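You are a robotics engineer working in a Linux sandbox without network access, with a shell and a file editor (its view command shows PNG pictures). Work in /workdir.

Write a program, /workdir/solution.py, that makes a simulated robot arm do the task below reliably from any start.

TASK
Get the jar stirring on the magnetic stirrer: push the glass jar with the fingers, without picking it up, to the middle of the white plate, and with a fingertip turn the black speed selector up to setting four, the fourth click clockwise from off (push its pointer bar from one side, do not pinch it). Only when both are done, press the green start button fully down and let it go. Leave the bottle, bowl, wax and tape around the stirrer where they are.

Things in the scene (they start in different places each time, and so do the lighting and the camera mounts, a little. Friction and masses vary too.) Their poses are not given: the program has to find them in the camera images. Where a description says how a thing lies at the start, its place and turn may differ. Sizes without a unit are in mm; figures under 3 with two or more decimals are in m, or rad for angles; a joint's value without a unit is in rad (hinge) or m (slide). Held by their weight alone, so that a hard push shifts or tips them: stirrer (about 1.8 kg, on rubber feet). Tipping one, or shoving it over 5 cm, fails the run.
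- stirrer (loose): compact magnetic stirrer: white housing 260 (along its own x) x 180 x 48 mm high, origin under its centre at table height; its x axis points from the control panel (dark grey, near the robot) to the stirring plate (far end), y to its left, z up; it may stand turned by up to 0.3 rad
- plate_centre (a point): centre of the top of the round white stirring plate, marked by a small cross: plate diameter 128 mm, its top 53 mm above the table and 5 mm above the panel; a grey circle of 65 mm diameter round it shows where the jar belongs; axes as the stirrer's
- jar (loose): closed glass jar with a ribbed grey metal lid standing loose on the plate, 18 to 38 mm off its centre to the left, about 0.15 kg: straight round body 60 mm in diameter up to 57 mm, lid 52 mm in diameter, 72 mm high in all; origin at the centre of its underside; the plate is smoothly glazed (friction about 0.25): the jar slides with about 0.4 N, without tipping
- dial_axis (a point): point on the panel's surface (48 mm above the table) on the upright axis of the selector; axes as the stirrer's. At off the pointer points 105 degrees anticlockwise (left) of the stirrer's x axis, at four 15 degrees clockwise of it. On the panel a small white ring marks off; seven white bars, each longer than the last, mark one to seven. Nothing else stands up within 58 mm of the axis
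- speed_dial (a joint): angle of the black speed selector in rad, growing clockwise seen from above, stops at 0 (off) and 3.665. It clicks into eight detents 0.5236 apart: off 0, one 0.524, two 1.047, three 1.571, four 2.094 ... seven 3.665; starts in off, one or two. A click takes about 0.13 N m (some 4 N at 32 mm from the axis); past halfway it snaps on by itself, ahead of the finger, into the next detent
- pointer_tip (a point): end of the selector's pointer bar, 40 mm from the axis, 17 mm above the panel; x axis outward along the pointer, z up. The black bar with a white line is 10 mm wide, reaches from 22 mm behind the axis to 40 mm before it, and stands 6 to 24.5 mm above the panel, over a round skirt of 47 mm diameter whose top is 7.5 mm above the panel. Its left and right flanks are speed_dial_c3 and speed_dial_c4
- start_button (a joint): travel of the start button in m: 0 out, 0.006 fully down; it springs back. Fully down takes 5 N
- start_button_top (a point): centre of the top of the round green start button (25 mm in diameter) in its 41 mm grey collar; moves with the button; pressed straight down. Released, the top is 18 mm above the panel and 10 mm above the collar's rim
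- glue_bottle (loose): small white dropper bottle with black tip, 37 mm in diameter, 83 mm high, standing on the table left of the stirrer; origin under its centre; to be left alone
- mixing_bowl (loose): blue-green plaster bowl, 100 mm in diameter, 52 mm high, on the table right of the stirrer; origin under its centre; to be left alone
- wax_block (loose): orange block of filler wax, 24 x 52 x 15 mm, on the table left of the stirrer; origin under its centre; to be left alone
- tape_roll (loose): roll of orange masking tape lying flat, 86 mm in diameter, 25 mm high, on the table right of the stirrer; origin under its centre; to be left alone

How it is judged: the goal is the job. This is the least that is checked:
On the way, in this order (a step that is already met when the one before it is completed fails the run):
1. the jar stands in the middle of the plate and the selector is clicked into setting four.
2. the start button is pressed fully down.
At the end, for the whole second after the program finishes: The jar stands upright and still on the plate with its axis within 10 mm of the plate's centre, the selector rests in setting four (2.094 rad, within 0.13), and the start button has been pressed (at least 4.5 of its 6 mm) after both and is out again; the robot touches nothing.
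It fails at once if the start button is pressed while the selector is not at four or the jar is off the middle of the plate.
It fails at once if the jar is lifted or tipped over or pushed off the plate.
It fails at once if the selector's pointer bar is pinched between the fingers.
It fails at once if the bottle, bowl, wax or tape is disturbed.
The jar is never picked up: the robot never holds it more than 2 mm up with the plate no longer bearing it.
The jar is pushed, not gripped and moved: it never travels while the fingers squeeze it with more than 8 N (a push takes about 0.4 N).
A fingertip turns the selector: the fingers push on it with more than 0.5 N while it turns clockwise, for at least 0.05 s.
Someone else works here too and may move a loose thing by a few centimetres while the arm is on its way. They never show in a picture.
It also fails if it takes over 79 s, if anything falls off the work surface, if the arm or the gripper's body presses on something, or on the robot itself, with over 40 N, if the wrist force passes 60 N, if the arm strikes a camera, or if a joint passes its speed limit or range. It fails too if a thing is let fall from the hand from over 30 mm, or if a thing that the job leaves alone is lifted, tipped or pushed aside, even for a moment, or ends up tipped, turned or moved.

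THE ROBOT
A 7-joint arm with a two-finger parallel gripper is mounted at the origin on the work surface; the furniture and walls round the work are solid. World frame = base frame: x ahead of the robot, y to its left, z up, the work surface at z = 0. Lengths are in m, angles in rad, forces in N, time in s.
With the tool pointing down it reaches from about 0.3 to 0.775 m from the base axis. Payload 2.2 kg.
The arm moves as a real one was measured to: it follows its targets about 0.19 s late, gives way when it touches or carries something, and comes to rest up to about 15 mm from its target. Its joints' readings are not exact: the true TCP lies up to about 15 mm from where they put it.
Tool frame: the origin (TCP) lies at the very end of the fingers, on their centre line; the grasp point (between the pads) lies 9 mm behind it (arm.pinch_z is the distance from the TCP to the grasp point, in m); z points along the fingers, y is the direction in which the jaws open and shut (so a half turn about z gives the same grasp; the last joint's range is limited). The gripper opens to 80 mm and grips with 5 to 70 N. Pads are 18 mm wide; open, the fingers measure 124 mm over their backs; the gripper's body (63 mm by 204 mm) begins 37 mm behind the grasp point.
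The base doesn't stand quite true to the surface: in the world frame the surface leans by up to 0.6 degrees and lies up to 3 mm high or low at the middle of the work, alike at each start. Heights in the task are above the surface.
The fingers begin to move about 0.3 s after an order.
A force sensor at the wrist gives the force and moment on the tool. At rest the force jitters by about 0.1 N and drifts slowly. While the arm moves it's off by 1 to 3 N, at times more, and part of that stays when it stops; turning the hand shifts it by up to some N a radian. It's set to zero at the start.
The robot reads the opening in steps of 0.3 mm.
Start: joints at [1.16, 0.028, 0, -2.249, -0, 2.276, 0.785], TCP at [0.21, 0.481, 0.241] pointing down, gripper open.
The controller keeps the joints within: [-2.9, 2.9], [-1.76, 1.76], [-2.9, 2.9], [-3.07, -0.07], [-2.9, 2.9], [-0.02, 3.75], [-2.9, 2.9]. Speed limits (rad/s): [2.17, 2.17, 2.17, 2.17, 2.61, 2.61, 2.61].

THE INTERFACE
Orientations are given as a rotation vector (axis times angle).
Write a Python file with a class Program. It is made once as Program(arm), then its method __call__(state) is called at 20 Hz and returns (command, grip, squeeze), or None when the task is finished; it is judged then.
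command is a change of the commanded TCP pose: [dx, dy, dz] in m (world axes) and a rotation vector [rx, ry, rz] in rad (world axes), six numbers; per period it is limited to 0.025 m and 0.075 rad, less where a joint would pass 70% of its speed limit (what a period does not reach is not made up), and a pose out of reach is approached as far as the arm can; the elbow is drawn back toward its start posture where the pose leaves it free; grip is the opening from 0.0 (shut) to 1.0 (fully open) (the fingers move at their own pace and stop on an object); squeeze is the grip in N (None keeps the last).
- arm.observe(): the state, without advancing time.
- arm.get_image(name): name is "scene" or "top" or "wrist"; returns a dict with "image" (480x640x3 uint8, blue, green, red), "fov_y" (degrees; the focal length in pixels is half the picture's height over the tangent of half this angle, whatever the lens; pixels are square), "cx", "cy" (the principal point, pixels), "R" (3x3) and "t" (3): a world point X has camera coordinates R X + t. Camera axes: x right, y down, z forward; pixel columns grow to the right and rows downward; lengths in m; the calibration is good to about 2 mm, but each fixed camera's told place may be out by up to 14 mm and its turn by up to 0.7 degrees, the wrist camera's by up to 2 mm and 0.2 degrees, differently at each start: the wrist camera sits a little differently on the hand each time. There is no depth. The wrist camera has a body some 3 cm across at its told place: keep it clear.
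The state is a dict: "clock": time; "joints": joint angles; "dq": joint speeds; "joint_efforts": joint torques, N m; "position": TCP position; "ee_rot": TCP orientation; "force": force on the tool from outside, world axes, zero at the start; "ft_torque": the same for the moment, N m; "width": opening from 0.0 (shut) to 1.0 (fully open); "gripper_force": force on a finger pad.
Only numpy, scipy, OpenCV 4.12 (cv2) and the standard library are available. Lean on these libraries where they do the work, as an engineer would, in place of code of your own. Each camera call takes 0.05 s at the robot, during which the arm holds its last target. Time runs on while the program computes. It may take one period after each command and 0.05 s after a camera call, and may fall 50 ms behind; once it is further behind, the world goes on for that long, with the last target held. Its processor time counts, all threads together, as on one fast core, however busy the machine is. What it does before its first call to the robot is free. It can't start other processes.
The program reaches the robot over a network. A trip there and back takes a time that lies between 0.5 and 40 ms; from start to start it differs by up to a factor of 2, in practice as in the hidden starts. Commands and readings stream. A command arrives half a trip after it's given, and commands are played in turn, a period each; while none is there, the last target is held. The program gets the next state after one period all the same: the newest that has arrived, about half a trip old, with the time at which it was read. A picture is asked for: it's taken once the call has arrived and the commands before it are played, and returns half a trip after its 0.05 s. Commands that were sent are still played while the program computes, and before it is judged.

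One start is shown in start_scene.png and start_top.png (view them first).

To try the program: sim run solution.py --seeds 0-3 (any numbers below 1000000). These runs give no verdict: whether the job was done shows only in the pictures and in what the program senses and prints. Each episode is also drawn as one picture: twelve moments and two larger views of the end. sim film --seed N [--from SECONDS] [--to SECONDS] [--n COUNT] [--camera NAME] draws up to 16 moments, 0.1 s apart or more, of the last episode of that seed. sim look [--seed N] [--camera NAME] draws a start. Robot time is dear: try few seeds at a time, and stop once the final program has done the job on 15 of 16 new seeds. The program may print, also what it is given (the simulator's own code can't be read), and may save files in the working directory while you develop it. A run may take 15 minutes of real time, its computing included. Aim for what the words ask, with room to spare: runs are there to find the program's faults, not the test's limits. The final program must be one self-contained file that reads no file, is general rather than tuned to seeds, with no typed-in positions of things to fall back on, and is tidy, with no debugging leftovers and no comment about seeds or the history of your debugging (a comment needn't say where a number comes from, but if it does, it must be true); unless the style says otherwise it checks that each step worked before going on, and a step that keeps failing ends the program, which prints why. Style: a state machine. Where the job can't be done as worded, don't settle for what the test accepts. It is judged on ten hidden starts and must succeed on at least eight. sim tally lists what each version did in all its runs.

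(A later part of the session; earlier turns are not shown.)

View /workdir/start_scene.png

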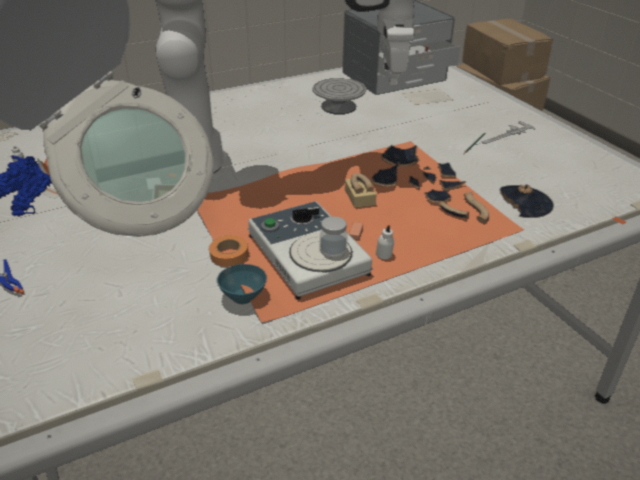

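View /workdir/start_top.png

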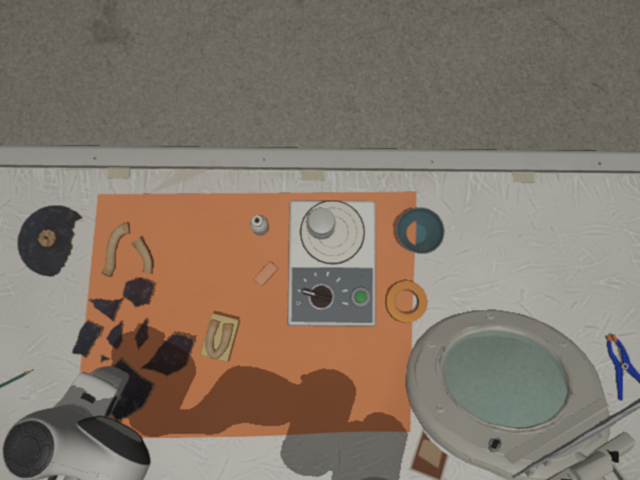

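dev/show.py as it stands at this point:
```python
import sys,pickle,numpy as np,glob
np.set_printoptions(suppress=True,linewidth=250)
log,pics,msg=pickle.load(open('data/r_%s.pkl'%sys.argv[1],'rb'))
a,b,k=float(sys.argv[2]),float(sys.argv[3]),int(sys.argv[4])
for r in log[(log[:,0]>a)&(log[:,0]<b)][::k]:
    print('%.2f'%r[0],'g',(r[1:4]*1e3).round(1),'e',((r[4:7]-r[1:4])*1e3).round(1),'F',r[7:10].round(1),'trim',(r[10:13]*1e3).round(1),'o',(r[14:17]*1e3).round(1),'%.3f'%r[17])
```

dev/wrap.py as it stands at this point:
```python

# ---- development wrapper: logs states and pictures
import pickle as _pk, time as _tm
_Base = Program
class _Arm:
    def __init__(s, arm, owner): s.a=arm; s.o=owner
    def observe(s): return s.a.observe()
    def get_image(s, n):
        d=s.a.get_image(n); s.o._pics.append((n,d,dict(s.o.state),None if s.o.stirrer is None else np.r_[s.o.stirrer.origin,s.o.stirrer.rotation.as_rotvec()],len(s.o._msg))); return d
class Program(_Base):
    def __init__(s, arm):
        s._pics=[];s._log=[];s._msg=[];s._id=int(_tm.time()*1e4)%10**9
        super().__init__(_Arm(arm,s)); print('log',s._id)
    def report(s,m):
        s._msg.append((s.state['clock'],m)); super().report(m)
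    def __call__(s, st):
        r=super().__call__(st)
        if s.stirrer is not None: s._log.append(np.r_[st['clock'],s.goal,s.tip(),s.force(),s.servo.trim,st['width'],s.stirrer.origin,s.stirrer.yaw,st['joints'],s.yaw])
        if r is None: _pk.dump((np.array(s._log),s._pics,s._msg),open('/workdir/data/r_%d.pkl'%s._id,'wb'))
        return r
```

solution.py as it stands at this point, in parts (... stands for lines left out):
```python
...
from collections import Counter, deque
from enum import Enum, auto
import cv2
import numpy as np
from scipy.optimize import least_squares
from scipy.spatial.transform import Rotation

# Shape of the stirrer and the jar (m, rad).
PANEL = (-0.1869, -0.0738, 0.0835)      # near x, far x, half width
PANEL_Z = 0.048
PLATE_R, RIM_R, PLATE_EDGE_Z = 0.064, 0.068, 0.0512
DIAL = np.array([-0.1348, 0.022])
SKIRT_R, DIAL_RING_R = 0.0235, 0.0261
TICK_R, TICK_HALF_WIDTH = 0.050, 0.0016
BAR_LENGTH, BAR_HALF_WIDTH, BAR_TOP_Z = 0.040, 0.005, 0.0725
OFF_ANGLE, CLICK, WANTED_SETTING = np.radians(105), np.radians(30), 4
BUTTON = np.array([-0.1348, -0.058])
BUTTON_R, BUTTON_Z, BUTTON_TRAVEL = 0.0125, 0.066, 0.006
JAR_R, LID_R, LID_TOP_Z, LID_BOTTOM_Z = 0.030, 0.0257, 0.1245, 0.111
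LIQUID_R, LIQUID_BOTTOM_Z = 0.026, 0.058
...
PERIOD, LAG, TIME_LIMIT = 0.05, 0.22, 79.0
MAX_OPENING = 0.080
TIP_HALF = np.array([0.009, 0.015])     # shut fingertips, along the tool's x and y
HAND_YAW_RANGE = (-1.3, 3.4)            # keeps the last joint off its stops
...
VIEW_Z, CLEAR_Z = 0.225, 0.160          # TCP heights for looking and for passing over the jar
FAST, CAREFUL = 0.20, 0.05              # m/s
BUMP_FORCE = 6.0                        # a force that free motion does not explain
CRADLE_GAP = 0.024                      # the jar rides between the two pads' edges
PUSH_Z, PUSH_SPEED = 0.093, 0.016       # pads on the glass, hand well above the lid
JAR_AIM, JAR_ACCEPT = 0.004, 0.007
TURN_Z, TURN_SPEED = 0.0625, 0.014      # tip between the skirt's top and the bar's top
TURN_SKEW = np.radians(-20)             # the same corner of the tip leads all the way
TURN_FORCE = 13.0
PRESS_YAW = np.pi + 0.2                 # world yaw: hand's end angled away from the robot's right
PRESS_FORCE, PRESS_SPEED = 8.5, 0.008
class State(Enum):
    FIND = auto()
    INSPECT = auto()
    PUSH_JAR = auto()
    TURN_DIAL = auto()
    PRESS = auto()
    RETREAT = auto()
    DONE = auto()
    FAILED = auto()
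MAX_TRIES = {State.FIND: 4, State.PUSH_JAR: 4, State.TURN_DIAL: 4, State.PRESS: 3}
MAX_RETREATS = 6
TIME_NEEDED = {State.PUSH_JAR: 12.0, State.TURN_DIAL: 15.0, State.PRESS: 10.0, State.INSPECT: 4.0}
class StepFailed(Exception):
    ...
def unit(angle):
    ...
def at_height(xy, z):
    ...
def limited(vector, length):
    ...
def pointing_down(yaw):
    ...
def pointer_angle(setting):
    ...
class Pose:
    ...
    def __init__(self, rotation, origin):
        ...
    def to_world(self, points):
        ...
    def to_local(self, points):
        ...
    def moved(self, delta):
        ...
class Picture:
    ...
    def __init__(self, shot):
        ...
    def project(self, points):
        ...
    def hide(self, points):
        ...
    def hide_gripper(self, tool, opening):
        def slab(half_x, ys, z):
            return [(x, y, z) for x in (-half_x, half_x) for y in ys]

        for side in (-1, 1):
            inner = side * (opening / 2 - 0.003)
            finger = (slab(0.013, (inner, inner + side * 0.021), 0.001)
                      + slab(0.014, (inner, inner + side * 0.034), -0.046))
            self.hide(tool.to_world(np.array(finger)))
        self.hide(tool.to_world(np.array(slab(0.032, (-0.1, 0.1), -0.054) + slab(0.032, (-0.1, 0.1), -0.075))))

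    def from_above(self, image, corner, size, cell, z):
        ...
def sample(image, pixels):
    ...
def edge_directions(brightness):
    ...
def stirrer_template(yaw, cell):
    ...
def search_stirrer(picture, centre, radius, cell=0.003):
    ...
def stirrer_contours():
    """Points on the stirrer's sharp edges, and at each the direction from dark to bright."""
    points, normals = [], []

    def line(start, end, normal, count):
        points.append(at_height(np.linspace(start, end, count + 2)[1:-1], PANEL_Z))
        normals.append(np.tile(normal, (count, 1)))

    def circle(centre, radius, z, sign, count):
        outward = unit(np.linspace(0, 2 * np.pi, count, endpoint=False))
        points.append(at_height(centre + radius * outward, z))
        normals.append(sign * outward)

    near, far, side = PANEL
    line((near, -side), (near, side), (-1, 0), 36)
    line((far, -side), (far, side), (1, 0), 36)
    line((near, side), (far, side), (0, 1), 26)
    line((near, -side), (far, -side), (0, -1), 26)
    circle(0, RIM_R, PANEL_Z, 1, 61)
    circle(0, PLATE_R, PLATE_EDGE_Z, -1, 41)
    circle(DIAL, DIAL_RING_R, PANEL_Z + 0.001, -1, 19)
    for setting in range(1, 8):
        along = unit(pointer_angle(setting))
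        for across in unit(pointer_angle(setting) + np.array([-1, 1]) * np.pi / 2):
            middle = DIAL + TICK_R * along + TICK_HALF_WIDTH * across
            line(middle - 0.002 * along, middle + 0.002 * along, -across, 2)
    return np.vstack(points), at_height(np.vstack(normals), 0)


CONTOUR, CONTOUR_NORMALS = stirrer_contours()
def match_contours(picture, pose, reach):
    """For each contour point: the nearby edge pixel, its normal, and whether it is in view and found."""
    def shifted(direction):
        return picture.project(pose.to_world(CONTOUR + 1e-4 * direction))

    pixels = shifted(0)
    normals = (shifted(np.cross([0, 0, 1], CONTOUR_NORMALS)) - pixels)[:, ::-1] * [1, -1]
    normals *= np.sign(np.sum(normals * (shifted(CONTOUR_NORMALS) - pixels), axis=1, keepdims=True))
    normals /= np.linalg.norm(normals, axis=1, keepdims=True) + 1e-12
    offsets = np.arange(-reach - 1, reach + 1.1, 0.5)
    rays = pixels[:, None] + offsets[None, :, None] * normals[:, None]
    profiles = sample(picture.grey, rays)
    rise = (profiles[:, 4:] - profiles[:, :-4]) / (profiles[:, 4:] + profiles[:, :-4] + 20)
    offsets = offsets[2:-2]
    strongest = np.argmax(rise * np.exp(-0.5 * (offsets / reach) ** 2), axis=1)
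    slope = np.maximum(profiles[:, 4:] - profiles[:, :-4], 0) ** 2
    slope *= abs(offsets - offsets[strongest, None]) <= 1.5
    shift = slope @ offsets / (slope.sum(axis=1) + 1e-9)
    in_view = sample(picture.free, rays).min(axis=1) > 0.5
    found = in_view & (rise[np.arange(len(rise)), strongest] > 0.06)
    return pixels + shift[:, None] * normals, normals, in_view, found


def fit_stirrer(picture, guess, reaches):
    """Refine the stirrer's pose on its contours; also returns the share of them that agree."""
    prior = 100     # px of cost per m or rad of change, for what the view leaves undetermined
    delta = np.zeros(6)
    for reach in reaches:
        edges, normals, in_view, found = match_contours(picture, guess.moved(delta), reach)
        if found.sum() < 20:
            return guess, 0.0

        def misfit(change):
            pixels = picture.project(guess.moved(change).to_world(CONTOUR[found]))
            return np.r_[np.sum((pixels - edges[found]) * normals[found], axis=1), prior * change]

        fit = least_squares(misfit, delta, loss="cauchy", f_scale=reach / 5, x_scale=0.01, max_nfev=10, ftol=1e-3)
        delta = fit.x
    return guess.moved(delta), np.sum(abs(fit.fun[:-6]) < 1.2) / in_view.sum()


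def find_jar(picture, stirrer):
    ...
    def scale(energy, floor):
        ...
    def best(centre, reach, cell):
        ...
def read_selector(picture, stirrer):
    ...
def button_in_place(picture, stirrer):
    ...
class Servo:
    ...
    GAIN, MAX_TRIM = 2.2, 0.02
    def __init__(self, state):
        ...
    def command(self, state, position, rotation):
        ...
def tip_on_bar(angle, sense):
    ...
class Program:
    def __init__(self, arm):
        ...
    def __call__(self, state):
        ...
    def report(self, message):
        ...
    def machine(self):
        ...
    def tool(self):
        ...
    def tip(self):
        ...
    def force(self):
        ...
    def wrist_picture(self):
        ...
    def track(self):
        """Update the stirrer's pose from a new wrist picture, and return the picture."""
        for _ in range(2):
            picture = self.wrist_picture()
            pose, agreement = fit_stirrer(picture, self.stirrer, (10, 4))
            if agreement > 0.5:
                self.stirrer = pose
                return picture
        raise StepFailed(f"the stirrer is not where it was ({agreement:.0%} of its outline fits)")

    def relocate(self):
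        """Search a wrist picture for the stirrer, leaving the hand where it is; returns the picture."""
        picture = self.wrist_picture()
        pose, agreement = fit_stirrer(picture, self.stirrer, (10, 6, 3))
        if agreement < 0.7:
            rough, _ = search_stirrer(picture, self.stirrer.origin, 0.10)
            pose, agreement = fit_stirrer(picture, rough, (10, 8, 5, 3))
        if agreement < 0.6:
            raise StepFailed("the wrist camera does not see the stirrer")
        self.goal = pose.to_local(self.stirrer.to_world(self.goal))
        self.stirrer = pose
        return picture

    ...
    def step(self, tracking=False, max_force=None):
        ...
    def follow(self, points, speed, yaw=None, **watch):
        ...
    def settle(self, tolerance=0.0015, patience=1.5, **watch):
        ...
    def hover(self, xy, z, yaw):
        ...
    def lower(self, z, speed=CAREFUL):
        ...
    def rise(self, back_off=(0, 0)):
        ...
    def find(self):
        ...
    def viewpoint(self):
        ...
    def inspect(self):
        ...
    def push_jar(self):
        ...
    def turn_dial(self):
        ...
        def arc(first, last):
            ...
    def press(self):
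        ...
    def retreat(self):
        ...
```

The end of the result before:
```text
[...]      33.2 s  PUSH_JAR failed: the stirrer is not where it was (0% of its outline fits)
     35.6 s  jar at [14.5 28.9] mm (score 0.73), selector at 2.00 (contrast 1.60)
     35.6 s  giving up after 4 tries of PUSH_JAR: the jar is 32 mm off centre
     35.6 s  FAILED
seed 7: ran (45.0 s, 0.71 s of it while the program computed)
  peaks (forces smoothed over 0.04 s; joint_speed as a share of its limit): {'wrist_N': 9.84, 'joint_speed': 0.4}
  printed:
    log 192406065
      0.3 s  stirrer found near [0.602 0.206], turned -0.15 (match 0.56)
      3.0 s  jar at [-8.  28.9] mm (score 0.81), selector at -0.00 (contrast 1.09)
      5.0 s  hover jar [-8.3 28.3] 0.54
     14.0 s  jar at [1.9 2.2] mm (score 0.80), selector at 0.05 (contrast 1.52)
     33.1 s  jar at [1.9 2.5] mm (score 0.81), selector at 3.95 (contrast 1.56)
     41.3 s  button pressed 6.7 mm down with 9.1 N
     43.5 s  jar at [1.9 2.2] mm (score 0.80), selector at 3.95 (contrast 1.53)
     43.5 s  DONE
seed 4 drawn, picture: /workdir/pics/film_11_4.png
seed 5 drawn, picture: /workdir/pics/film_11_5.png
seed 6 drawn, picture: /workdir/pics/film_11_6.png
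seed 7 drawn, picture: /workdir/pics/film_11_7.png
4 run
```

```bash
cd /workdir; rm data/r_192404187.pkl; cat > dev/t3.py <<'E'
import sys;sys.path.insert(0,'.')
from solution import *; import glob,pickle,time
np.set_printoptions(suppress=True,linewidth=250,precision=4)
def frames(i):
    log,pics,msg=pickle.load(open('data/r_%s.pkl'%i,'rb'));toc=None
    for n,c,st,p,k in pics:
        if n!='wrist':continue
        if c['image'].ndim<3: c['image']=cv2.imdecode(c['image'],1)
        P=Picture(c);cam=Pose(Rotation.from_matrix(P.R.T),P.eye)
        if toc is None:
            t=Pose(Rotation.from_rotvec(st['ee_rot']),st['position']);toc=Pose(cam.rotation.inv()*t.rotation,cam.to_local(t.origin))
        P.hide_gripper(Pose(cam.rotation*toc.rotation,cam.to_world(toc.origin)),st['width']*.08)
        if p is not None: yield st,P,Pose(Rotation.from_rotvec(p[3:]),p[:3])
def draw(P,pose):
    im=P.image.copy();im[P.free<.5,2]=160
    e,n,v,f=match_contours(P,pose,4)
    for q,vv,ff in zip(P.project(pose.to_world(CONTOUR)),v,f): cv2.circle(im,tuple(np.clip(q,-999,999).round().astype(int).tolist()),2,(0,255,0) if ff else (0,0,255) if vv else (255,0,0),-1)
    return im
if __name__=='__main__':
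    ims=[]
    for st,P,pose in frames('192406074'):
        if st['clock']>9:break
        p,a=fit_stirrer(P,pose,(10,4));_,_,v,f=match_contours(P,p,4)
        print('%.1f %.2f'%(st['clock'],a),v.sum(),f.sum(),p.origin,p.rotation.as_rotvec());ims.append(draw(P,p))
    cv2.imwrite('pics/a.png',np.hstack([ims[1],ims[-4],ims[-1]]))
    for i in ('192399153','192406065','191304465'):
        o=[]
        for st,P,pose in frames(i):
            p,a=fit_stirrer(P,pose,(10,4));_,_,v,f=match_contours(P,p,4);o.append('%.0f:%.2f/%d'%(st['clock'],a,v.sum()))
        print(' '.join(o))
E
python3 dev/t3.py; python3 dev/show.py 192406065 22 32 4; python3 dev/show.py 192406065 38 42 4
```

View /workdir/pics/a.png

```text
3.3 0.91 273 250 [0.5795 0.1203 0.0063] [-0.0158 -0.0334 -0.1156]
5.4 0.95 83 82 [0.5776 0.1183 0.0058] [-0.0156 -0.0256 -0.1132]
5.9 0.92 91 87 [0.5776 0.1181 0.0057] [-0.0168 -0.0254 -0.1136]
6.4 0.90 101 95 [0.5775 0.1185 0.0059] [-0.0202 -0.0244 -0.1131]
6.9 0.95 79 78 [0.5772 0.1192 0.006 ] [-0.0221 -0.023  -0.1117]
7.4 0.95 57 56 [0.5758 0.1189 0.0064] [-0.0385 -0.0023 -0.1172]
7.9 0.90 31 30 [0.5755 0.1189 0.0065] [-0.0397 -0.0006 -0.1191]
8.4 0.00 26 26 [0.5755 0.1189 0.0065] [-0.0397 -0.0006 -0.1191]
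8.5 0.00 26 26 [0.5755 0.1189 0.0065] [-0.0397 -0.0006 -0.1191]
3:0.15/273 5:0.85/138 6:0.84/147 6:0.86/154 7:0.88/132 7:0.89/96 8:0.85/74 8:0.84/68 8:0.88/67 9:0.87/67 9:0.87/69 10:0.93/72 10:0.96/76 11:0.98/84 11:0.99/94 12:0.98/102 15:0.99/238 17:0.94/119 18:0.92/124 18:0.89/104 19:0.97/66 19:0.96/50 20:0.96/51 20:0.96/51 20:0.96/51 21:0.96/50 21:0.98/43 22:0.97/40 22:0.97/40 23:0.95/41 23:0.95/42 24:0.95/42 24:0.95/43 25:0.90/51 25:0.90/50 26:0.90/50 26:0.90/67 26:0.88/72 27:0.88/72 27:0.88/72 28:0.88/72 28:0.86/73 29:0.87/76 32:0.99/230 34:0.97/175 34:0.97/174 35:0.96/153 35:0.94/98 35:0.95/83 36:0.95/85 36:0.95/85 37:0.95/85 37:0.95/85 38:0.95/85 38:0.96/79 39:0.97/77 39:0.97/75 40:0.97/74 40:0.97/73 40:0.97/72 41:0.97/72 43:0.98/236
3:0.62/273 5:0.88/142 5:0.86/150 6:0.86/177 6:0.87/123 7:0.84/101 7:0.84/76 8:0.82/66 8:0.84/67 9:0.85/79 9:0.83/86 10:0.88/98 10:0.91/106 10:0.93/112 11:0.94/117 14:0.97/240 16:0.97/107 17:0.96/110 17:0.96/94 17:0.97/63 18:1.00/54 18:1.00/54 19:1.00/54 19:1.00/54 20:1.00/54 20:1.00/49 21:1.00/42 21:1.00/42 21:1.00/42 22:1.00/43 22:1.00/44 23:1.00/36 23:1.00/34 24:0.97/39 24:0.95/42 25:0.95/42 25:0.95/42 25:0.96/45 26:0.93/61 26:0.95/62 27:0.88/68 27:0.89/70 28:0.89/70 28:0.89/70 29:0.87/69 29:0.87/69 30:0.89/71 30:0.89/73 30:0.89/76 33:0.94/235 34:0.97/175 35:0.97/172 35:0.96/158 36:0.93/103 36:0.96/82 37:0.91/92 37:0.94/88 37:0.95/82 38:0.96/80 38:0.96/77 39:0.96/77 39:0.97/72 40:0.97/72 40:0.97/69 41:0.97/69 41:0.97/69 43:0.93/235
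3:0.98/273 5:0.86/194 6:0.88/191 6:0.90/187 7:0.85/157 7:0.83/122 8:0.89/89 8:0.89/91 9:0.91/92 9:0.90/102 10:0.87/111 10:0.86/118 11:0.86/124 11:0.85/129 12:0.87/134 14:0.95/226 16:0.92/130 16:0.91/129 17:0.90/115 17:0.91/78 18:0.92/62 18:0.91/64 18:0.92/62 19:0.93/55 19:0.91/44 20:0.91/43 20:0.91/43 21:0.91/43 21:0.91/43 22:0.90/48 22:0.90/50 23:0.88/51 23:0.88/68 24:0.90/78 24:0.88/78 24:0.90/78 25:0.88/85 25:0.89/85 26:0.89/84 26:0.90/82 29:0.94/219 31:0.97/190 31:0.97/187 32:0.96/164 32:0.94/108 33:0.93/101 33:0.94/108 34:0.94/108 34:0.94/108 34:0.94/108 35:0.92/101 35:0.94/95 36:0.92/90 36:0.94/84 37:0.95/79 37:0.95/79 39:0.95/220
22.09 g [-163.3   61.9   62.5] e [-2.1 -0.6  0.2] F [0.1 0.1 0. ] trim [ 2.   4.5 -1.7] o [612.2 205.9   8.4] -0.148
22.29 g [-160.6   62.6   62.5] e [-3.4 -0.9  1. ] F [-0.  -0.3 -0.1] trim [ 2.2  4.6 -2. ] o [612.2 205.9   8.4] -0.148
22.57 g [-157.9   63.2   62.5] e [-2.8 -0.4  1.5] F [-0.   0.2  0.1] trim [ 2.5  4.6 -2.7] o [612.3 205.8   8.5] -0.148
22.77 g [-155.3   64.3   62.5] e [-3.2 -0.9  0.9] F [ 0.2  0.2 -0.1] trim [ 2.7  4.5 -3.1] o [612.3 205.8   8.5] -0.148
23.04 g [-152.8   65.5   62.5] e [-3.7 -0.9  0. ] F [-1.5 -0.3  1. ] trim [ 3.1  4.4 -3.2] o [612.3 205.7   8.7] -0.148
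23.24 g [-150.2   66.4   62.5] e [-5.2 -0.9 -0.3] F [-3.3 -0.3  0.7] trim [ 4.1  4.3 -3.2] o [612.5 205.6   8.7] -0.148
23.52 g [-147.5   67.2   62.5] e [-6.5 -0.8 -0.6] F [-3.4 -0.8  0.8] trim [ 5.7  4.1 -2.9] o [612.5 205.6   8.7] -0.148
23.72 g [-144.7   67.6   62.5] e [-3.4  0.4 -0.1] F [-1.7 -0.5 -0.3] trim [ 6.9  3.9 -2.6] o [612.8 205.3   8.6] -0.147
23.99 g [-142.    67.9   62.5] e [ 0.2  2.  -0. ] F [ 0.   0.1 -0.3] trim [ 6.2  3.3 -2.4] o [612.8 205.3   8.6] -0.147
24.27 g [-139.2   67.9   62.5] e [1.4 3.7 1.5] F [0.  0.2 0. ] trim [ 4.4  2.4 -2.4] o [612.9 203.5   8. ] -0.148
24.47 g [-136.4   67.7   62.5] e [-0.8  3.1  0.6] F [-0.7  0.2  0.4] trim [ 3.   1.4 -2.5] o [612.9 203.5   8. ] -0.148
24.75 g [-133.6   67.3   62.5] e [-3.1  3.4  0.7] F [-1.1  1.   0.5] trim [ 2.8  0.1 -2.6] o [612.8 203.2   7.9] -0.148
24.95 g [-130.9   67.2   62.5] e [-5.3  3.4  0.7] F [-1.9  2.   0.9] trim [ 3.4 -1.3 -2.8] o [612.8 203.2   7.9] -0.148
25.23 g [-128.1   66.9   62.5] e [-7.   3.5  0.7] F [-3.4  2.7  1.5] trim [ 5. -3. -3.] o [612.8 202.9   7.9] -0.148
25.43 g [-125.4   66.3   62.5] e [-7.1  3.4  0.7] F [-2.3  2.4  1. ] trim [ 6.7 -4.6 -3.3] o [612.8 202.9   7.9] -0.148
25.72 g [-122.7   65.5   62.5] e [ 1.4 -1.9 -0.1] F [-2.   2.5  1.3] trim [ 6.2 -4.2 -3.4] o [612.7 202.8   7.4] -0.148
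25.92 g [-120.1   64.5   62.5] e [-0.5 -1.3 -0.1] F [-2.2  1.7  0.9] trim [ 5.  -2.9 -3.4] o [612.7 202.8   7.4] -0.148
26.20 g [-117.6   63.2   62.5] e [-2.6  0.2 -0.4] F [-2.4  1.3  1. ] trim [ 5.1 -2.3 -3.3] o [612.5 202.8   7.6] -0.148
26.40 g [-115.3   61.7   62.5] e [-4.7  1.5 -0.4] F [-3.4  1.7  1.1] trim [ 5.6 -2.2 -3.1] o [612.5 202.8   7.6] -0.148
26.68 g [-113.1   60.    62.5] e [-6.5  2.9 -0.4] F [-4.1  1.9  1.2] trim [ 7.3 -2.9 -2.9] o [612.6 202.7   7.7] -0.148
26.88 g [-111.    58.2   62.5] e [-6.   2.8 -0.5] F [-3.3  1.2  0.6] trim [ 9.  -3.6 -2.6] o [612.6 202.7   7.7] -0.148
27.17 g [-109.1   56.1   62.5] e [ 4.4 -1.4 -0.8] F [ 0.1 -0.4  0.1] trim [ 7.9 -2.6 -2.4] o [612.7 203.2   7.8] -0.147
27.37 g [-107.5   54.    62.5] e [ 6.3 -0.6 -0.6] F [ 0.1 -0.3 -0.1] trim [ 4.8 -0.6 -2.2] o [612.2 202.6   7.8] -0.148
27.64 g [-106.6   52.9   62.5] e [ 5.5  0.5 -0.6] F [-0.   0.1 -0.1] trim [ 2.2  0.4 -2. ] o [612.2 202.6   7.8] -0.148
27.84 g [-106.5   52.5   62.5] e [ 5.4  0.8 -0.6] F [-0.1 -0.2  0. ] trim [ 0.8  0.6 -1.9] o [612.3 202.6   8. ] -0.148
28.12 g [-106.1   51.5   62.5] e [ 5.   1.8 -0.6] F [ 0.1 -0.1  0.1] trim [-0.1  0.6 -1.8] o [612.3 202.6   8. ] -0.148
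28.39 g [-105.6   50.2   62.5] e [ 4.   2.8 -1. ] F [ 0.  -0.1  0. ] trim [-1.   0.5 -1.7] o [612.3 202.6   8.2] -0.147
28.59 g [-105.2   48.9   62.5] e [ 3.1  3.8 -1.4] F [0.3 0.3 0.1] trim [-1.9  0.2 -1.5] o [612.3 202.6   8.2] -0.147
28.87 g [-104.8   47.5   62.5] e [ 2.6  5.  -1.5] F [0.5 0.6 0.1] trim [-2.6 -0.4 -1.2] o [612.2 202.6   8.1] -0.147
29.07 g [-104.5   46.1   62.5] e [ 2.4  6.  -1.6] F [0.4 1.1 0.8] trim [-3.2 -1.  -0.9] o [612.2 202.6   8.1] -0.147
29.34 g [-104.2   44.8   62.5] e [ 2.3  7.  -1.6] F [0.5 1.8 1.3] trim [-3.7 -1.8 -0.7] o [612.2 202.6   8. ] -0.148
29.54 g [-104.    43.4   62.5] e [ 2.3  7.9 -1.7] F [0.4 2.6 1.4] trim [-4.2 -2.6 -0.4] o [612.2 202.6   8. ] -0.148
29.82 g [-103.9   42.    62.5] e [ 2.1  8.9 -1.5] F [1.  3.8 1.1] trim [-4.6 -3.4 -0.2] o [612.1 202.6   7.4] -0.148
30.02 g [-103.8   40.9   62.5] e [ 2.5  8.2 -1.5] F [1.6 3.8 0.8] trim [-5.  -4.2 -0.1] o [612.  202.6   7.2] -0.148
30.29 g [-103.8   40.6   62.5] e [ 3.2  5.8 -1.5] F [1.5 2.2 1.1] trim [-5.5 -4.9  0.1] o [612.  202.6   7.2] -0.148
30.57 g [-103.8   40.6   62.5] e [ 3.9  0.6 -1.4] F [1.6 0.4 0.5] trim [-6.2 -5.3  0.4] o [611.7 202.9   6.4] -0.148
30.77 g [-103.5   43.6   62.5] e [ 0.8 -5.3 -3.4] F [-0.2  0.  -0.7] trim [ 0.8  5.1 -0.8] o [611.7 202.9   6.4] -0.148
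30.98 g [-103.1   47.2   62.5] e [ 1.2 -5.2 -1.5] F [-0.   0.1 -0.5] trim [0.3 5.8 0.2] o [611.7 202.9   6.4] -0.148
31.18 g [-103.1   47.6   70.9] e [ 1.1 -0.4 -7.7] F [ 0.2 -0.2  0.2] trim [-0.3  6.   0.2] o [611.7 202.9   6.4] -0.148
31.38 g [-103.1   47.6  101.5] e [  1.7   2.3 -36.5] F [-0.2  0.2 -0.3] trim [-0.5  5.8  0.3] o [611.7 202.9   6.4] -0.148
31.57 g [-103.1   47.6  139.1] e [  4.3   3.6 -58.5] F [-0.  -0.  -1.2] trim [-0.8  5.7  1.1] o [611.7 202.9   6.4] -0.148
31.77 g [-103.1   47.6  158.6] e [  7.   5. -39.] F [ 0.1 -0.3  0.1] trim [-1.6  5.3  3.1] o [611.7 202.9   6.4] -0.148
31.98 g [-97.9  42.5 164.3] e [ 1.9 10.1 -9.9] F [-0.2  0.3  0.5] trim [-4.1  4.1  5.4] o [611.7 202.9   6.4] -0.148
38.04 g [-134.8  -58.    66. ] e [-0.1  0.2  1.3] F [-0.2 -0.2  0.1] trim [ 4.1  4.4 -3.4] o [609.9 206.5   5.5] -0.148
38.24 g [-134.8  -58.    64.4] e [-0.1  0.2  1.6] F [0.1 0.1 0. ] trim [ 4.1  4.4 -3.4] o [609.9 206.5   5.5] -0.148
38.52 g [-134.8  -58.    62.8] e [0.  0.2 2.5] F [-0.8 -0.2  1.2] trim [ 4.1  4.4 -3.4] o [609.8 206.7   5.4] -0.147
38.72 g [-134.8  -58.    61.2] e [-0.   0.3  3.7] F [-0.7 -0.2  1.7] trim [ 4.1  4.4 -3.4] o [609.8 206.7   5.4] -0.147
39.00 g [-134.8  -58.    59.6] e [-0.   0.3  4.1] F [-0.9 -0.4  2.5] trim [ 4.1  4.4 -3.4] o [609.8 206.7   5.4] -0.147
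39.20 g [-134.8  -58.    58. ] e [0.  0.3 4.7] F [-0.8 -0.4  3. ] trim [ 4.1  4.4 -3.4] o [609.8 206.8   5.5] -0.147
39.48 g [-134.8  -58.    56.4] e [-0.   0.3  5.7] F [-0.9 -0.6  3.2] trim [ 4.1  4.4 -3.4] o [609.8 206.8   5.5] -0.147
39.77 g [-134.8  -58.    54.8] e [-0.   0.3  6.2] F [-1.3 -0.8  4.1] trim [ 4.1  4.4 -3.4] o [609.7 206.8   5.5] -0.147
39.97 g [-134.8  -58.    53.2] e [-0.   0.3  7.2] F [-1.5 -0.7  4.7] trim [ 4.1  4.4 -3.4] o [609.7 206.8   5.5] -0.147
40.25 g [-134.8  -58.    51.6] e [0.  0.3 7.7] F [-2.4 -1.   7.1] trim [ 4.1  4.4 -3.4] o [609.7 206.9   5.6] -0.147
40.45 g [-134.8  -58.    50. ] e [0.  0.3 9.3] F [-2.8 -1.1  6.9] trim [ 4.1  4.4 -3.4] o [609.7 206.9   5.6] -0.147
40.73 g [-134.8  -58.    48.4] e [ 0.   0.3 10.9] F [-3.  -1.3  7.9] trim [ 4.1  4.4 -3.4] o [609.7 206.9   5.6] -0.147
40.93 g [-134.8  -58.    47.6] e [ 0.   0.3 11.7] F [-3.  -1.5  8.4] trim [ 4.1  4.4 -3.4] o [609.7 206.9   5.6] -0.147
41.13 g [-134.8  -58.    47.6] e [ 0.   0.3 11.7] F [-3.5 -1.6  9. ] trim [ 4.1  4.4 -3.4] o [609.7 206.9   5.6] -0.147
41.42 g [-134.8  -58.    61. ] e [ 0.   0.3 -1.7] F [-3.4 -1.6  9.1] trim [ 4.1  4.3 -7.7] o [609.7 207.    5.5] -0.147
41.62 g [-134.8  -58.    94.4] e [  0.2   0.4 -34.9] F [-4.1 -1.7  5. ] trim [ 4.1  4.2 -8.7] o [609.7 207.    5.5] -0.147
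41.82 g [-134.8  -58.   131.9] e [  3.    2.  -63.4] F [-0.1 -0.5 -1.3] trim [ 4.   4.2 -7.8] o [609.7 207.    5.5] -0.147
```

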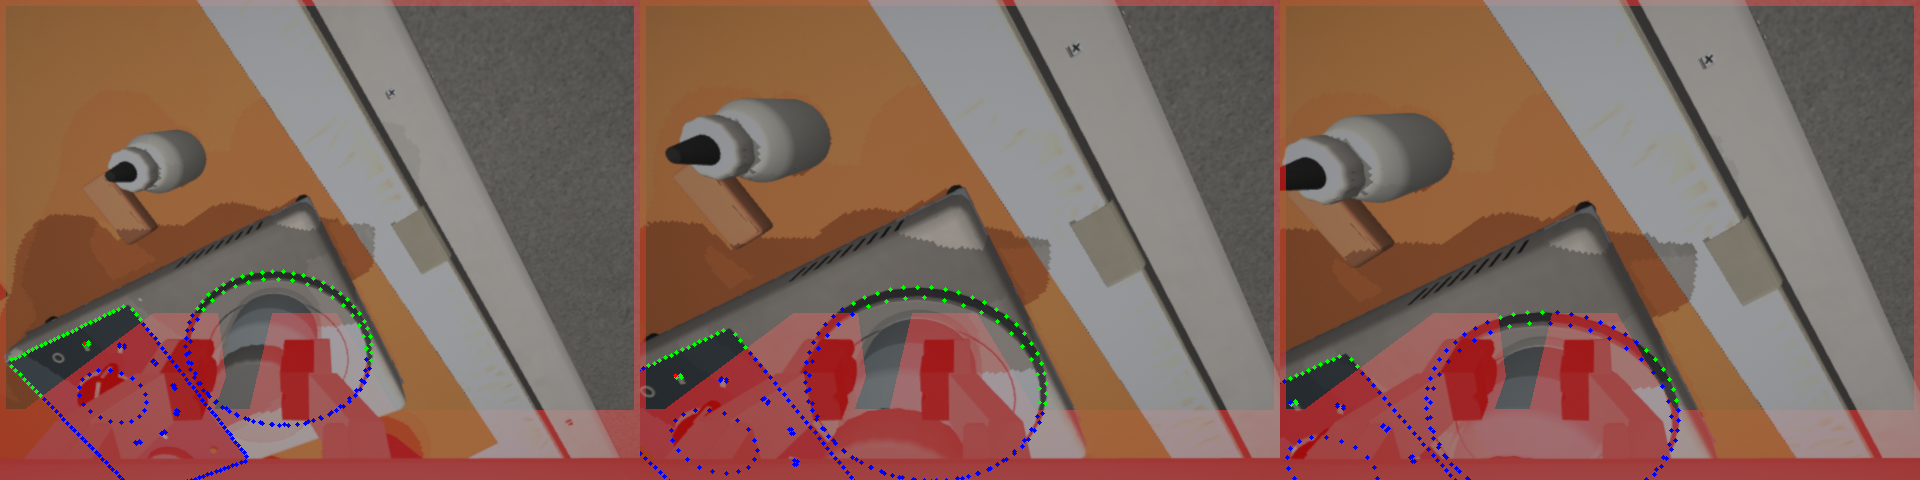

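```bash
cd /workdir; python3 - <<'E'
s=open('solution.py').read()
def rep(a,b):
    global s
    assert s.count(a)==1,a
    s=s.replace(a,b)
rep("""            inner = side * (opening / 2 - 0.003)
            finger = (slab(0.013, (inner, inner + side * 0.021), 0.001)
                      + slab(0.014, (inner, inner + side * 0.034), -0.046))
""","""            inner = side * (opening / 2 - 0.002)
            finger = (slab(0.010, (inner, inner + side * 0.019), -0.001)
                      + slab(0.012, (inner, inner + side * 0.030), -0.046))
""")
rep("slab(0.032, (-0.1, 0.1), -0.054)","slab(0.032, (-0.1, 0.1), -0.057)")
rep("""    in_view = sample(picture.free, rays).min(axis=1) > 0.5
    found = in_view & (rise[np.arange(len(rise)), strongest] > 0.06)
""","""    found = in_view & (rise[np.arange(len(rise)), strongest] > 0.06)
""")
rep("""    offsets = offsets[2:-2]
""","""    free = sample(picture.free, rays) > 0.5
    in_view = free[:, abs(offsets) <= 3].all(axis=1)
    rise *= free[:, 4:] & free[:, :-4]
    offsets = offsets[2:-2]
""")
rep('''    """Refine the stirrer's pose on its contours; also returns the share of them that agree."""
    prior = 100     # px of cost per m or rad of change, for what the view leaves undetermined
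''','''    """Refine the stirrer's pose on its contours.

    Also returns the share of the contours in view that agree, or None if too few are in view.
    """
    prior = np.repeat([100, 250], 3)    # px of cost per m and per rad: holds what the view leaves open
''')
rep("""        if found.sum() < 20:
            return guess, 0.0
""","""        if in_view.sum() < 35:
            return guess, None
""")
rep("""            if agreement > 0.5:""","""            if agreement is None or agreement > 0.6:""")
rep("""        if agreement < 0.7:""","""        if (agreement or 0) < 0.8:""")
rep("""        if agreement < 0.6:""","""        if (agreement or 0) < 0.65:""")
rep("""    for setting in range(1, 8):""","""    circle(DIAL + TICK_R * unit(OFF_ANGLE), OFF_MARK_R, PANEL_Z, -1, 8)
    for setting in range(1, 8):""")
rep("TICK_R, TICK_HALF_WIDTH = 0.050, 0.0016","TICK_R, TICK_HALF_WIDTH, OFF_MARK_R = 0.050, 0.0016, 0.0043")
rep("""    line((near, side), (far, side), (0, 1), 26)
    line((near, -side), (far, -side), (0, -1), 26)
    circle(0, RIM_R, PANEL_Z, 1, 61)
    circle(0, PLATE_R, PLATE_EDGE_Z, -1, 41)
    circle(DIAL, DIAL_RING_R, PANEL_Z + 0.001, -1, 19)""","""    line((near, side), (far, side), (0, 1), 30)
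    line((near, -side), (far, -side), (0, -1), 30)
    circle(0, RIM_R, PANEL_Z, 1, 71)
    circle(0, PLATE_R, PLATE_EDGE_Z, -1, 53)
    circle(DIAL, DIAL_RING_R, PANEL_Z + 0.001, -1, 25)""")
open('solution.py','w').write(s)
w=open('dev/wrap.py').read()
w=w.replace("_pk.dump((np.array(s._log),s._pics,s._msg)","_pk.dump((np.array(s._log),[(p[0],dict(p[1],image=cv2.imencode('.jpg',p[1]['image'],[1,97,cv2.IMWRITE_JPEG_SAMPLING_FACTOR,cv2.IMWRITE_JPEG_SAMPLING_FACTOR_444])[1]),*p[2:]) for p in s._pics],s._msg)")
open('dev/wrap.py','w').write(w)
E
cat > dev/t4.py <<'E'
import sys;sys.path.insert(0,'dev')
from t3 import *
ims=[]
for i in ('192406074','192399153','192406065','191304465'):
    o=[];p=None
    for st,P,pose in frames(i):
        p,a=fit_stirrer(P,p if p is not None and st['clock']-t<1 else pose,(10,4));t=st['clock'];_,_,v,f=match_contours(P,p,4);o.append('%.0f:%.2f/%d(%.1f)'%(t,a or -1,v.sum(),1e3*np.linalg.norm(p.to_local(st['position'])-pose.to_local(st['position']))))
        if i=='192406065' and any(abs(t-x)<.24 for x in (8,21,24,27.5,30.3,40.5)): ims.append(draw(P,p))
    print(' '.join(o))
ims=(ims*2)[:6]
cv2.imwrite('pics/a.png',np.vstack([np.hstack(ims[:3]),np.hstack(ims[3:])]))
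E
python3 dev/t4.py
```

View /workdir/pics/a.png

```text
3:0.91/317(4.0) 5:0.85/134(2.1) 6:0.88/147(0.7) 6:0.90/155(1.2) 7:0.88/127(1.1) 7:0.91/83(0.9) 8:0.83/52(1.6) 8:0.88/49(1.5) 8:0.86/49(1.4) 11:0.92/296(7.3) 14:0.88/145(1.6) 15:0.89/146(0.5) 15:0.84/157(1.0) 16:0.88/128(1.0) 16:0.92/84(1.3) 16:0.88/59(0.6) 17:0.90/50(0.7) 17:0.90/50(0.5) 20:0.92/317(6.2) 22:0.88/144(1.5) 22:0.88/144(0.7) 23:0.88/156(1.2) 23:0.89/125(1.0) 24:0.97/90(1.4) 24:0.85/61(1.1) 25:0.90/50(0.8) 25:0.90/50(0.7) 28:0.92/295(7.2) 30:0.88/146(1.4) 31:0.88/146(0.6) 31:0.85/154(1.0) 32:0.83/141(1.0) 32:0.95/92(1.4) 33:0.84/63(1.5) 33:0.86/49(1.1) 33:0.90/50(1.1) 36:0.91/317(7.2)
3:0.15/317(12.9) 5:0.84/188(0.9) 6:0.85/197(0.3) 6:0.84/205(0.7) 7:0.82/186(0.7) 7:0.89/131(1.2) 8:0.88/107(0.5) 8:0.88/95(0.1) 8:0.86/96(0.2) 9:0.89/97(0.2) 9:0.87/97(0.1) 10:0.94/94(0.1) 10:0.97/100(0.4) 11:0.97/114(0.3) 11:0.99/123(0.2) 12:0.98/129(0.2) 15:0.99/278(5.4) 17:0.92/167(7.7) 18:0.92/169(0.4) 18:0.88/135(1.4) 19:0.89/90(1.5) 19:0.90/86(0.3) 20:0.90/86(0.4) 20:0.90/86(0.5) 20:0.90/86(0.5) 21:0.90/86(0.4) 21:0.90/78(0.4) 22:0.93/60(0.3) 22:0.91/58(0.3) 23:0.88/56(0.2) 23:0.85/65(0.3) 24:0.83/72(0.3) 24:0.85/72(0.3) 25:0.83/82(0.9) 25:0.80/81(0.7) 26:0.79/82(0.4) 26:0.82/88(0.8) 26:0.80/97(0.6) 27:0.82/96(0.2) 27:0.82/96(0.2) 28:0.79/97(0.2) 28:0.79/97(0.3) 29:0.79/102(0.4) 32:0.98/266(8.5) 34:0.96/215(8.0) 34:0.95/214(1.1) 35:0.95/192(1.0) 35:0.93/134(1.4) 35:0.90/121(0.4) 36:0.90/124(0.0) 36:0.90/124(0.2) 37:0.90/124(0.2) 37:0.90/124(0.1) 38:0.91/121(0.1) 38:0.90/114(0.2) 39:0.92/107(0.1) 39:0.92/105(0.1) 40:0.93/101(0.1) 40:0.94/100(0.1) 40:0.93/98(0.1) 41:0.94/98(0.0) 43:0.97/278(11.7)
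3:0.57/317(24.4) 5:0.81/209(0.6) 5:0.82/215(0.4) 6:0.82/230(1.0) 6:0.80/178(0.7) 7:0.79/139(1.4) 7:0.82/105(0.6) 8:0.82/97(0.3) 8:0.83/99(0.5) 9:0.82/110(0.7) 9:0.84/115(0.5) 10:0.90/121(0.5) 10:0.93/131(0.4) 10:0.93/137(0.3) 11:0.94/143(0.3) 14:0.97/281(6.1) 16:0.95/150(8.3) 17:0.94/148(0.3) 17:0.92/123(1.5) 17:0.95/87(2.2) 18:0.94/77(1.8) 18:0.95/78(1.8) 19:0.94/77(0.4) 19:0.94/77(0.6) 20:0.94/77(0.7) 20:0.95/61(0.9) 21:1.00/50(1.0) 21:1.00/49(0.9) 21:1.00/49(1.0) 22:1.00/51(1.0) 22:1.00/53(0.8) 23:0.98/57(0.5) 23:0.97/58(0.4) 24:0.90/62(0.2) 24:0.77/62(0.4) 25:0.73/64(1.8) 25:0.74/66(2.1) 25:0.82/73(1.3) 26:0.81/85(1.1) 26:0.81/85(0.9) 27:0.81/86(0.6) 27:0.80/94(0.7) 28:0.80/94(0.2) 28:0.80/94(0.2) 29:0.80/93(0.2) 29:0.80/93(0.3) 30:0.80/94(0.3) 30:0.80/97(0.1) 30:0.83/105(0.3) 33:0.94/275(8.3) 34:0.96/211(8.5) 35:0.96/214(0.8) 35:0.96/197(0.8) 36:0.90/141(1.7) 36:0.88/120(0.5) 37:0.88/123(0.2) 37:0.89/122(0.4) 37:0.88/121(0.5) 38:0.87/119(0.5) 38:0.88/111(0.5) 39:0.90/108(0.5) 39:0.90/104(0.4) 40:0.90/102(0.4) 40:0.91/97(0.3) 41:0.93/97(0.2) 41:0.92/97(0.2) 43:0.93/276(10.1)
3:0.98/317(5.3) 5:0.86/244(2.8) 6:0.86/242(0.1) 6:0.86/240(0.2) 7:0.82/201(1.0) 7:0.77/163(0.7) 8:0.76/135(0.3) 8:0.78/133(0.6) 9:0.78/134(0.5) 9:0.79/141(0.4) 10:0.78/148(0.5) 10:0.81/156(0.8) 11:0.84/165(0.7) 11:0.86/171(0.7) 12:0.86/176(0.4) 14:0.95/260(4.9) 16:0.91/175(7.3) 16:0.90/177(0.3) 17:0.87/153(0.9) 17:0.87/103(1.3) 18:0.88/92(0.2) 18:0.88/92(0.3) 18:0.88/91(0.1) 19:0.85/84(0.3) 19:0.83/64(0.4) 20:0.82/61(0.5) 20:0.82/61(0.5) 21:0.82/61(0.5) 21:0.84/61(0.3) 22:0.84/73(0.1) 22:0.80/82(0.3) 23:0.81/83(0.6) 23:0.80/87(0.3) 24:0.81/102(0.6) 24:0.81/102(0.1) 24:0.80/106(0.1) 25:0.83/108(0.4) 25:0.83/108(0.1) 26:0.84/104(0.2) 26:0.84/103(0.1) 29:0.95/253(9.0) 31:0.96/228(7.1) 31:0.96/225(0.2) 32:0.93/202(1.6) 32:0.91/140(1.6) 33:0.87/135(0.4) 33:0.89/139(0.3) 34:0.88/139(0.4) 34:0.88/139(0.4) 34:0.88/139(0.3) 35:0.86/133(0.4) 35:0.88/121(0.4) 36:0.86/116(0.3) 36:0.87/112(0.2) 37:0.84/108(0.2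) 37:0.83/108(0.1) 39:0.96/254(10.6)
```

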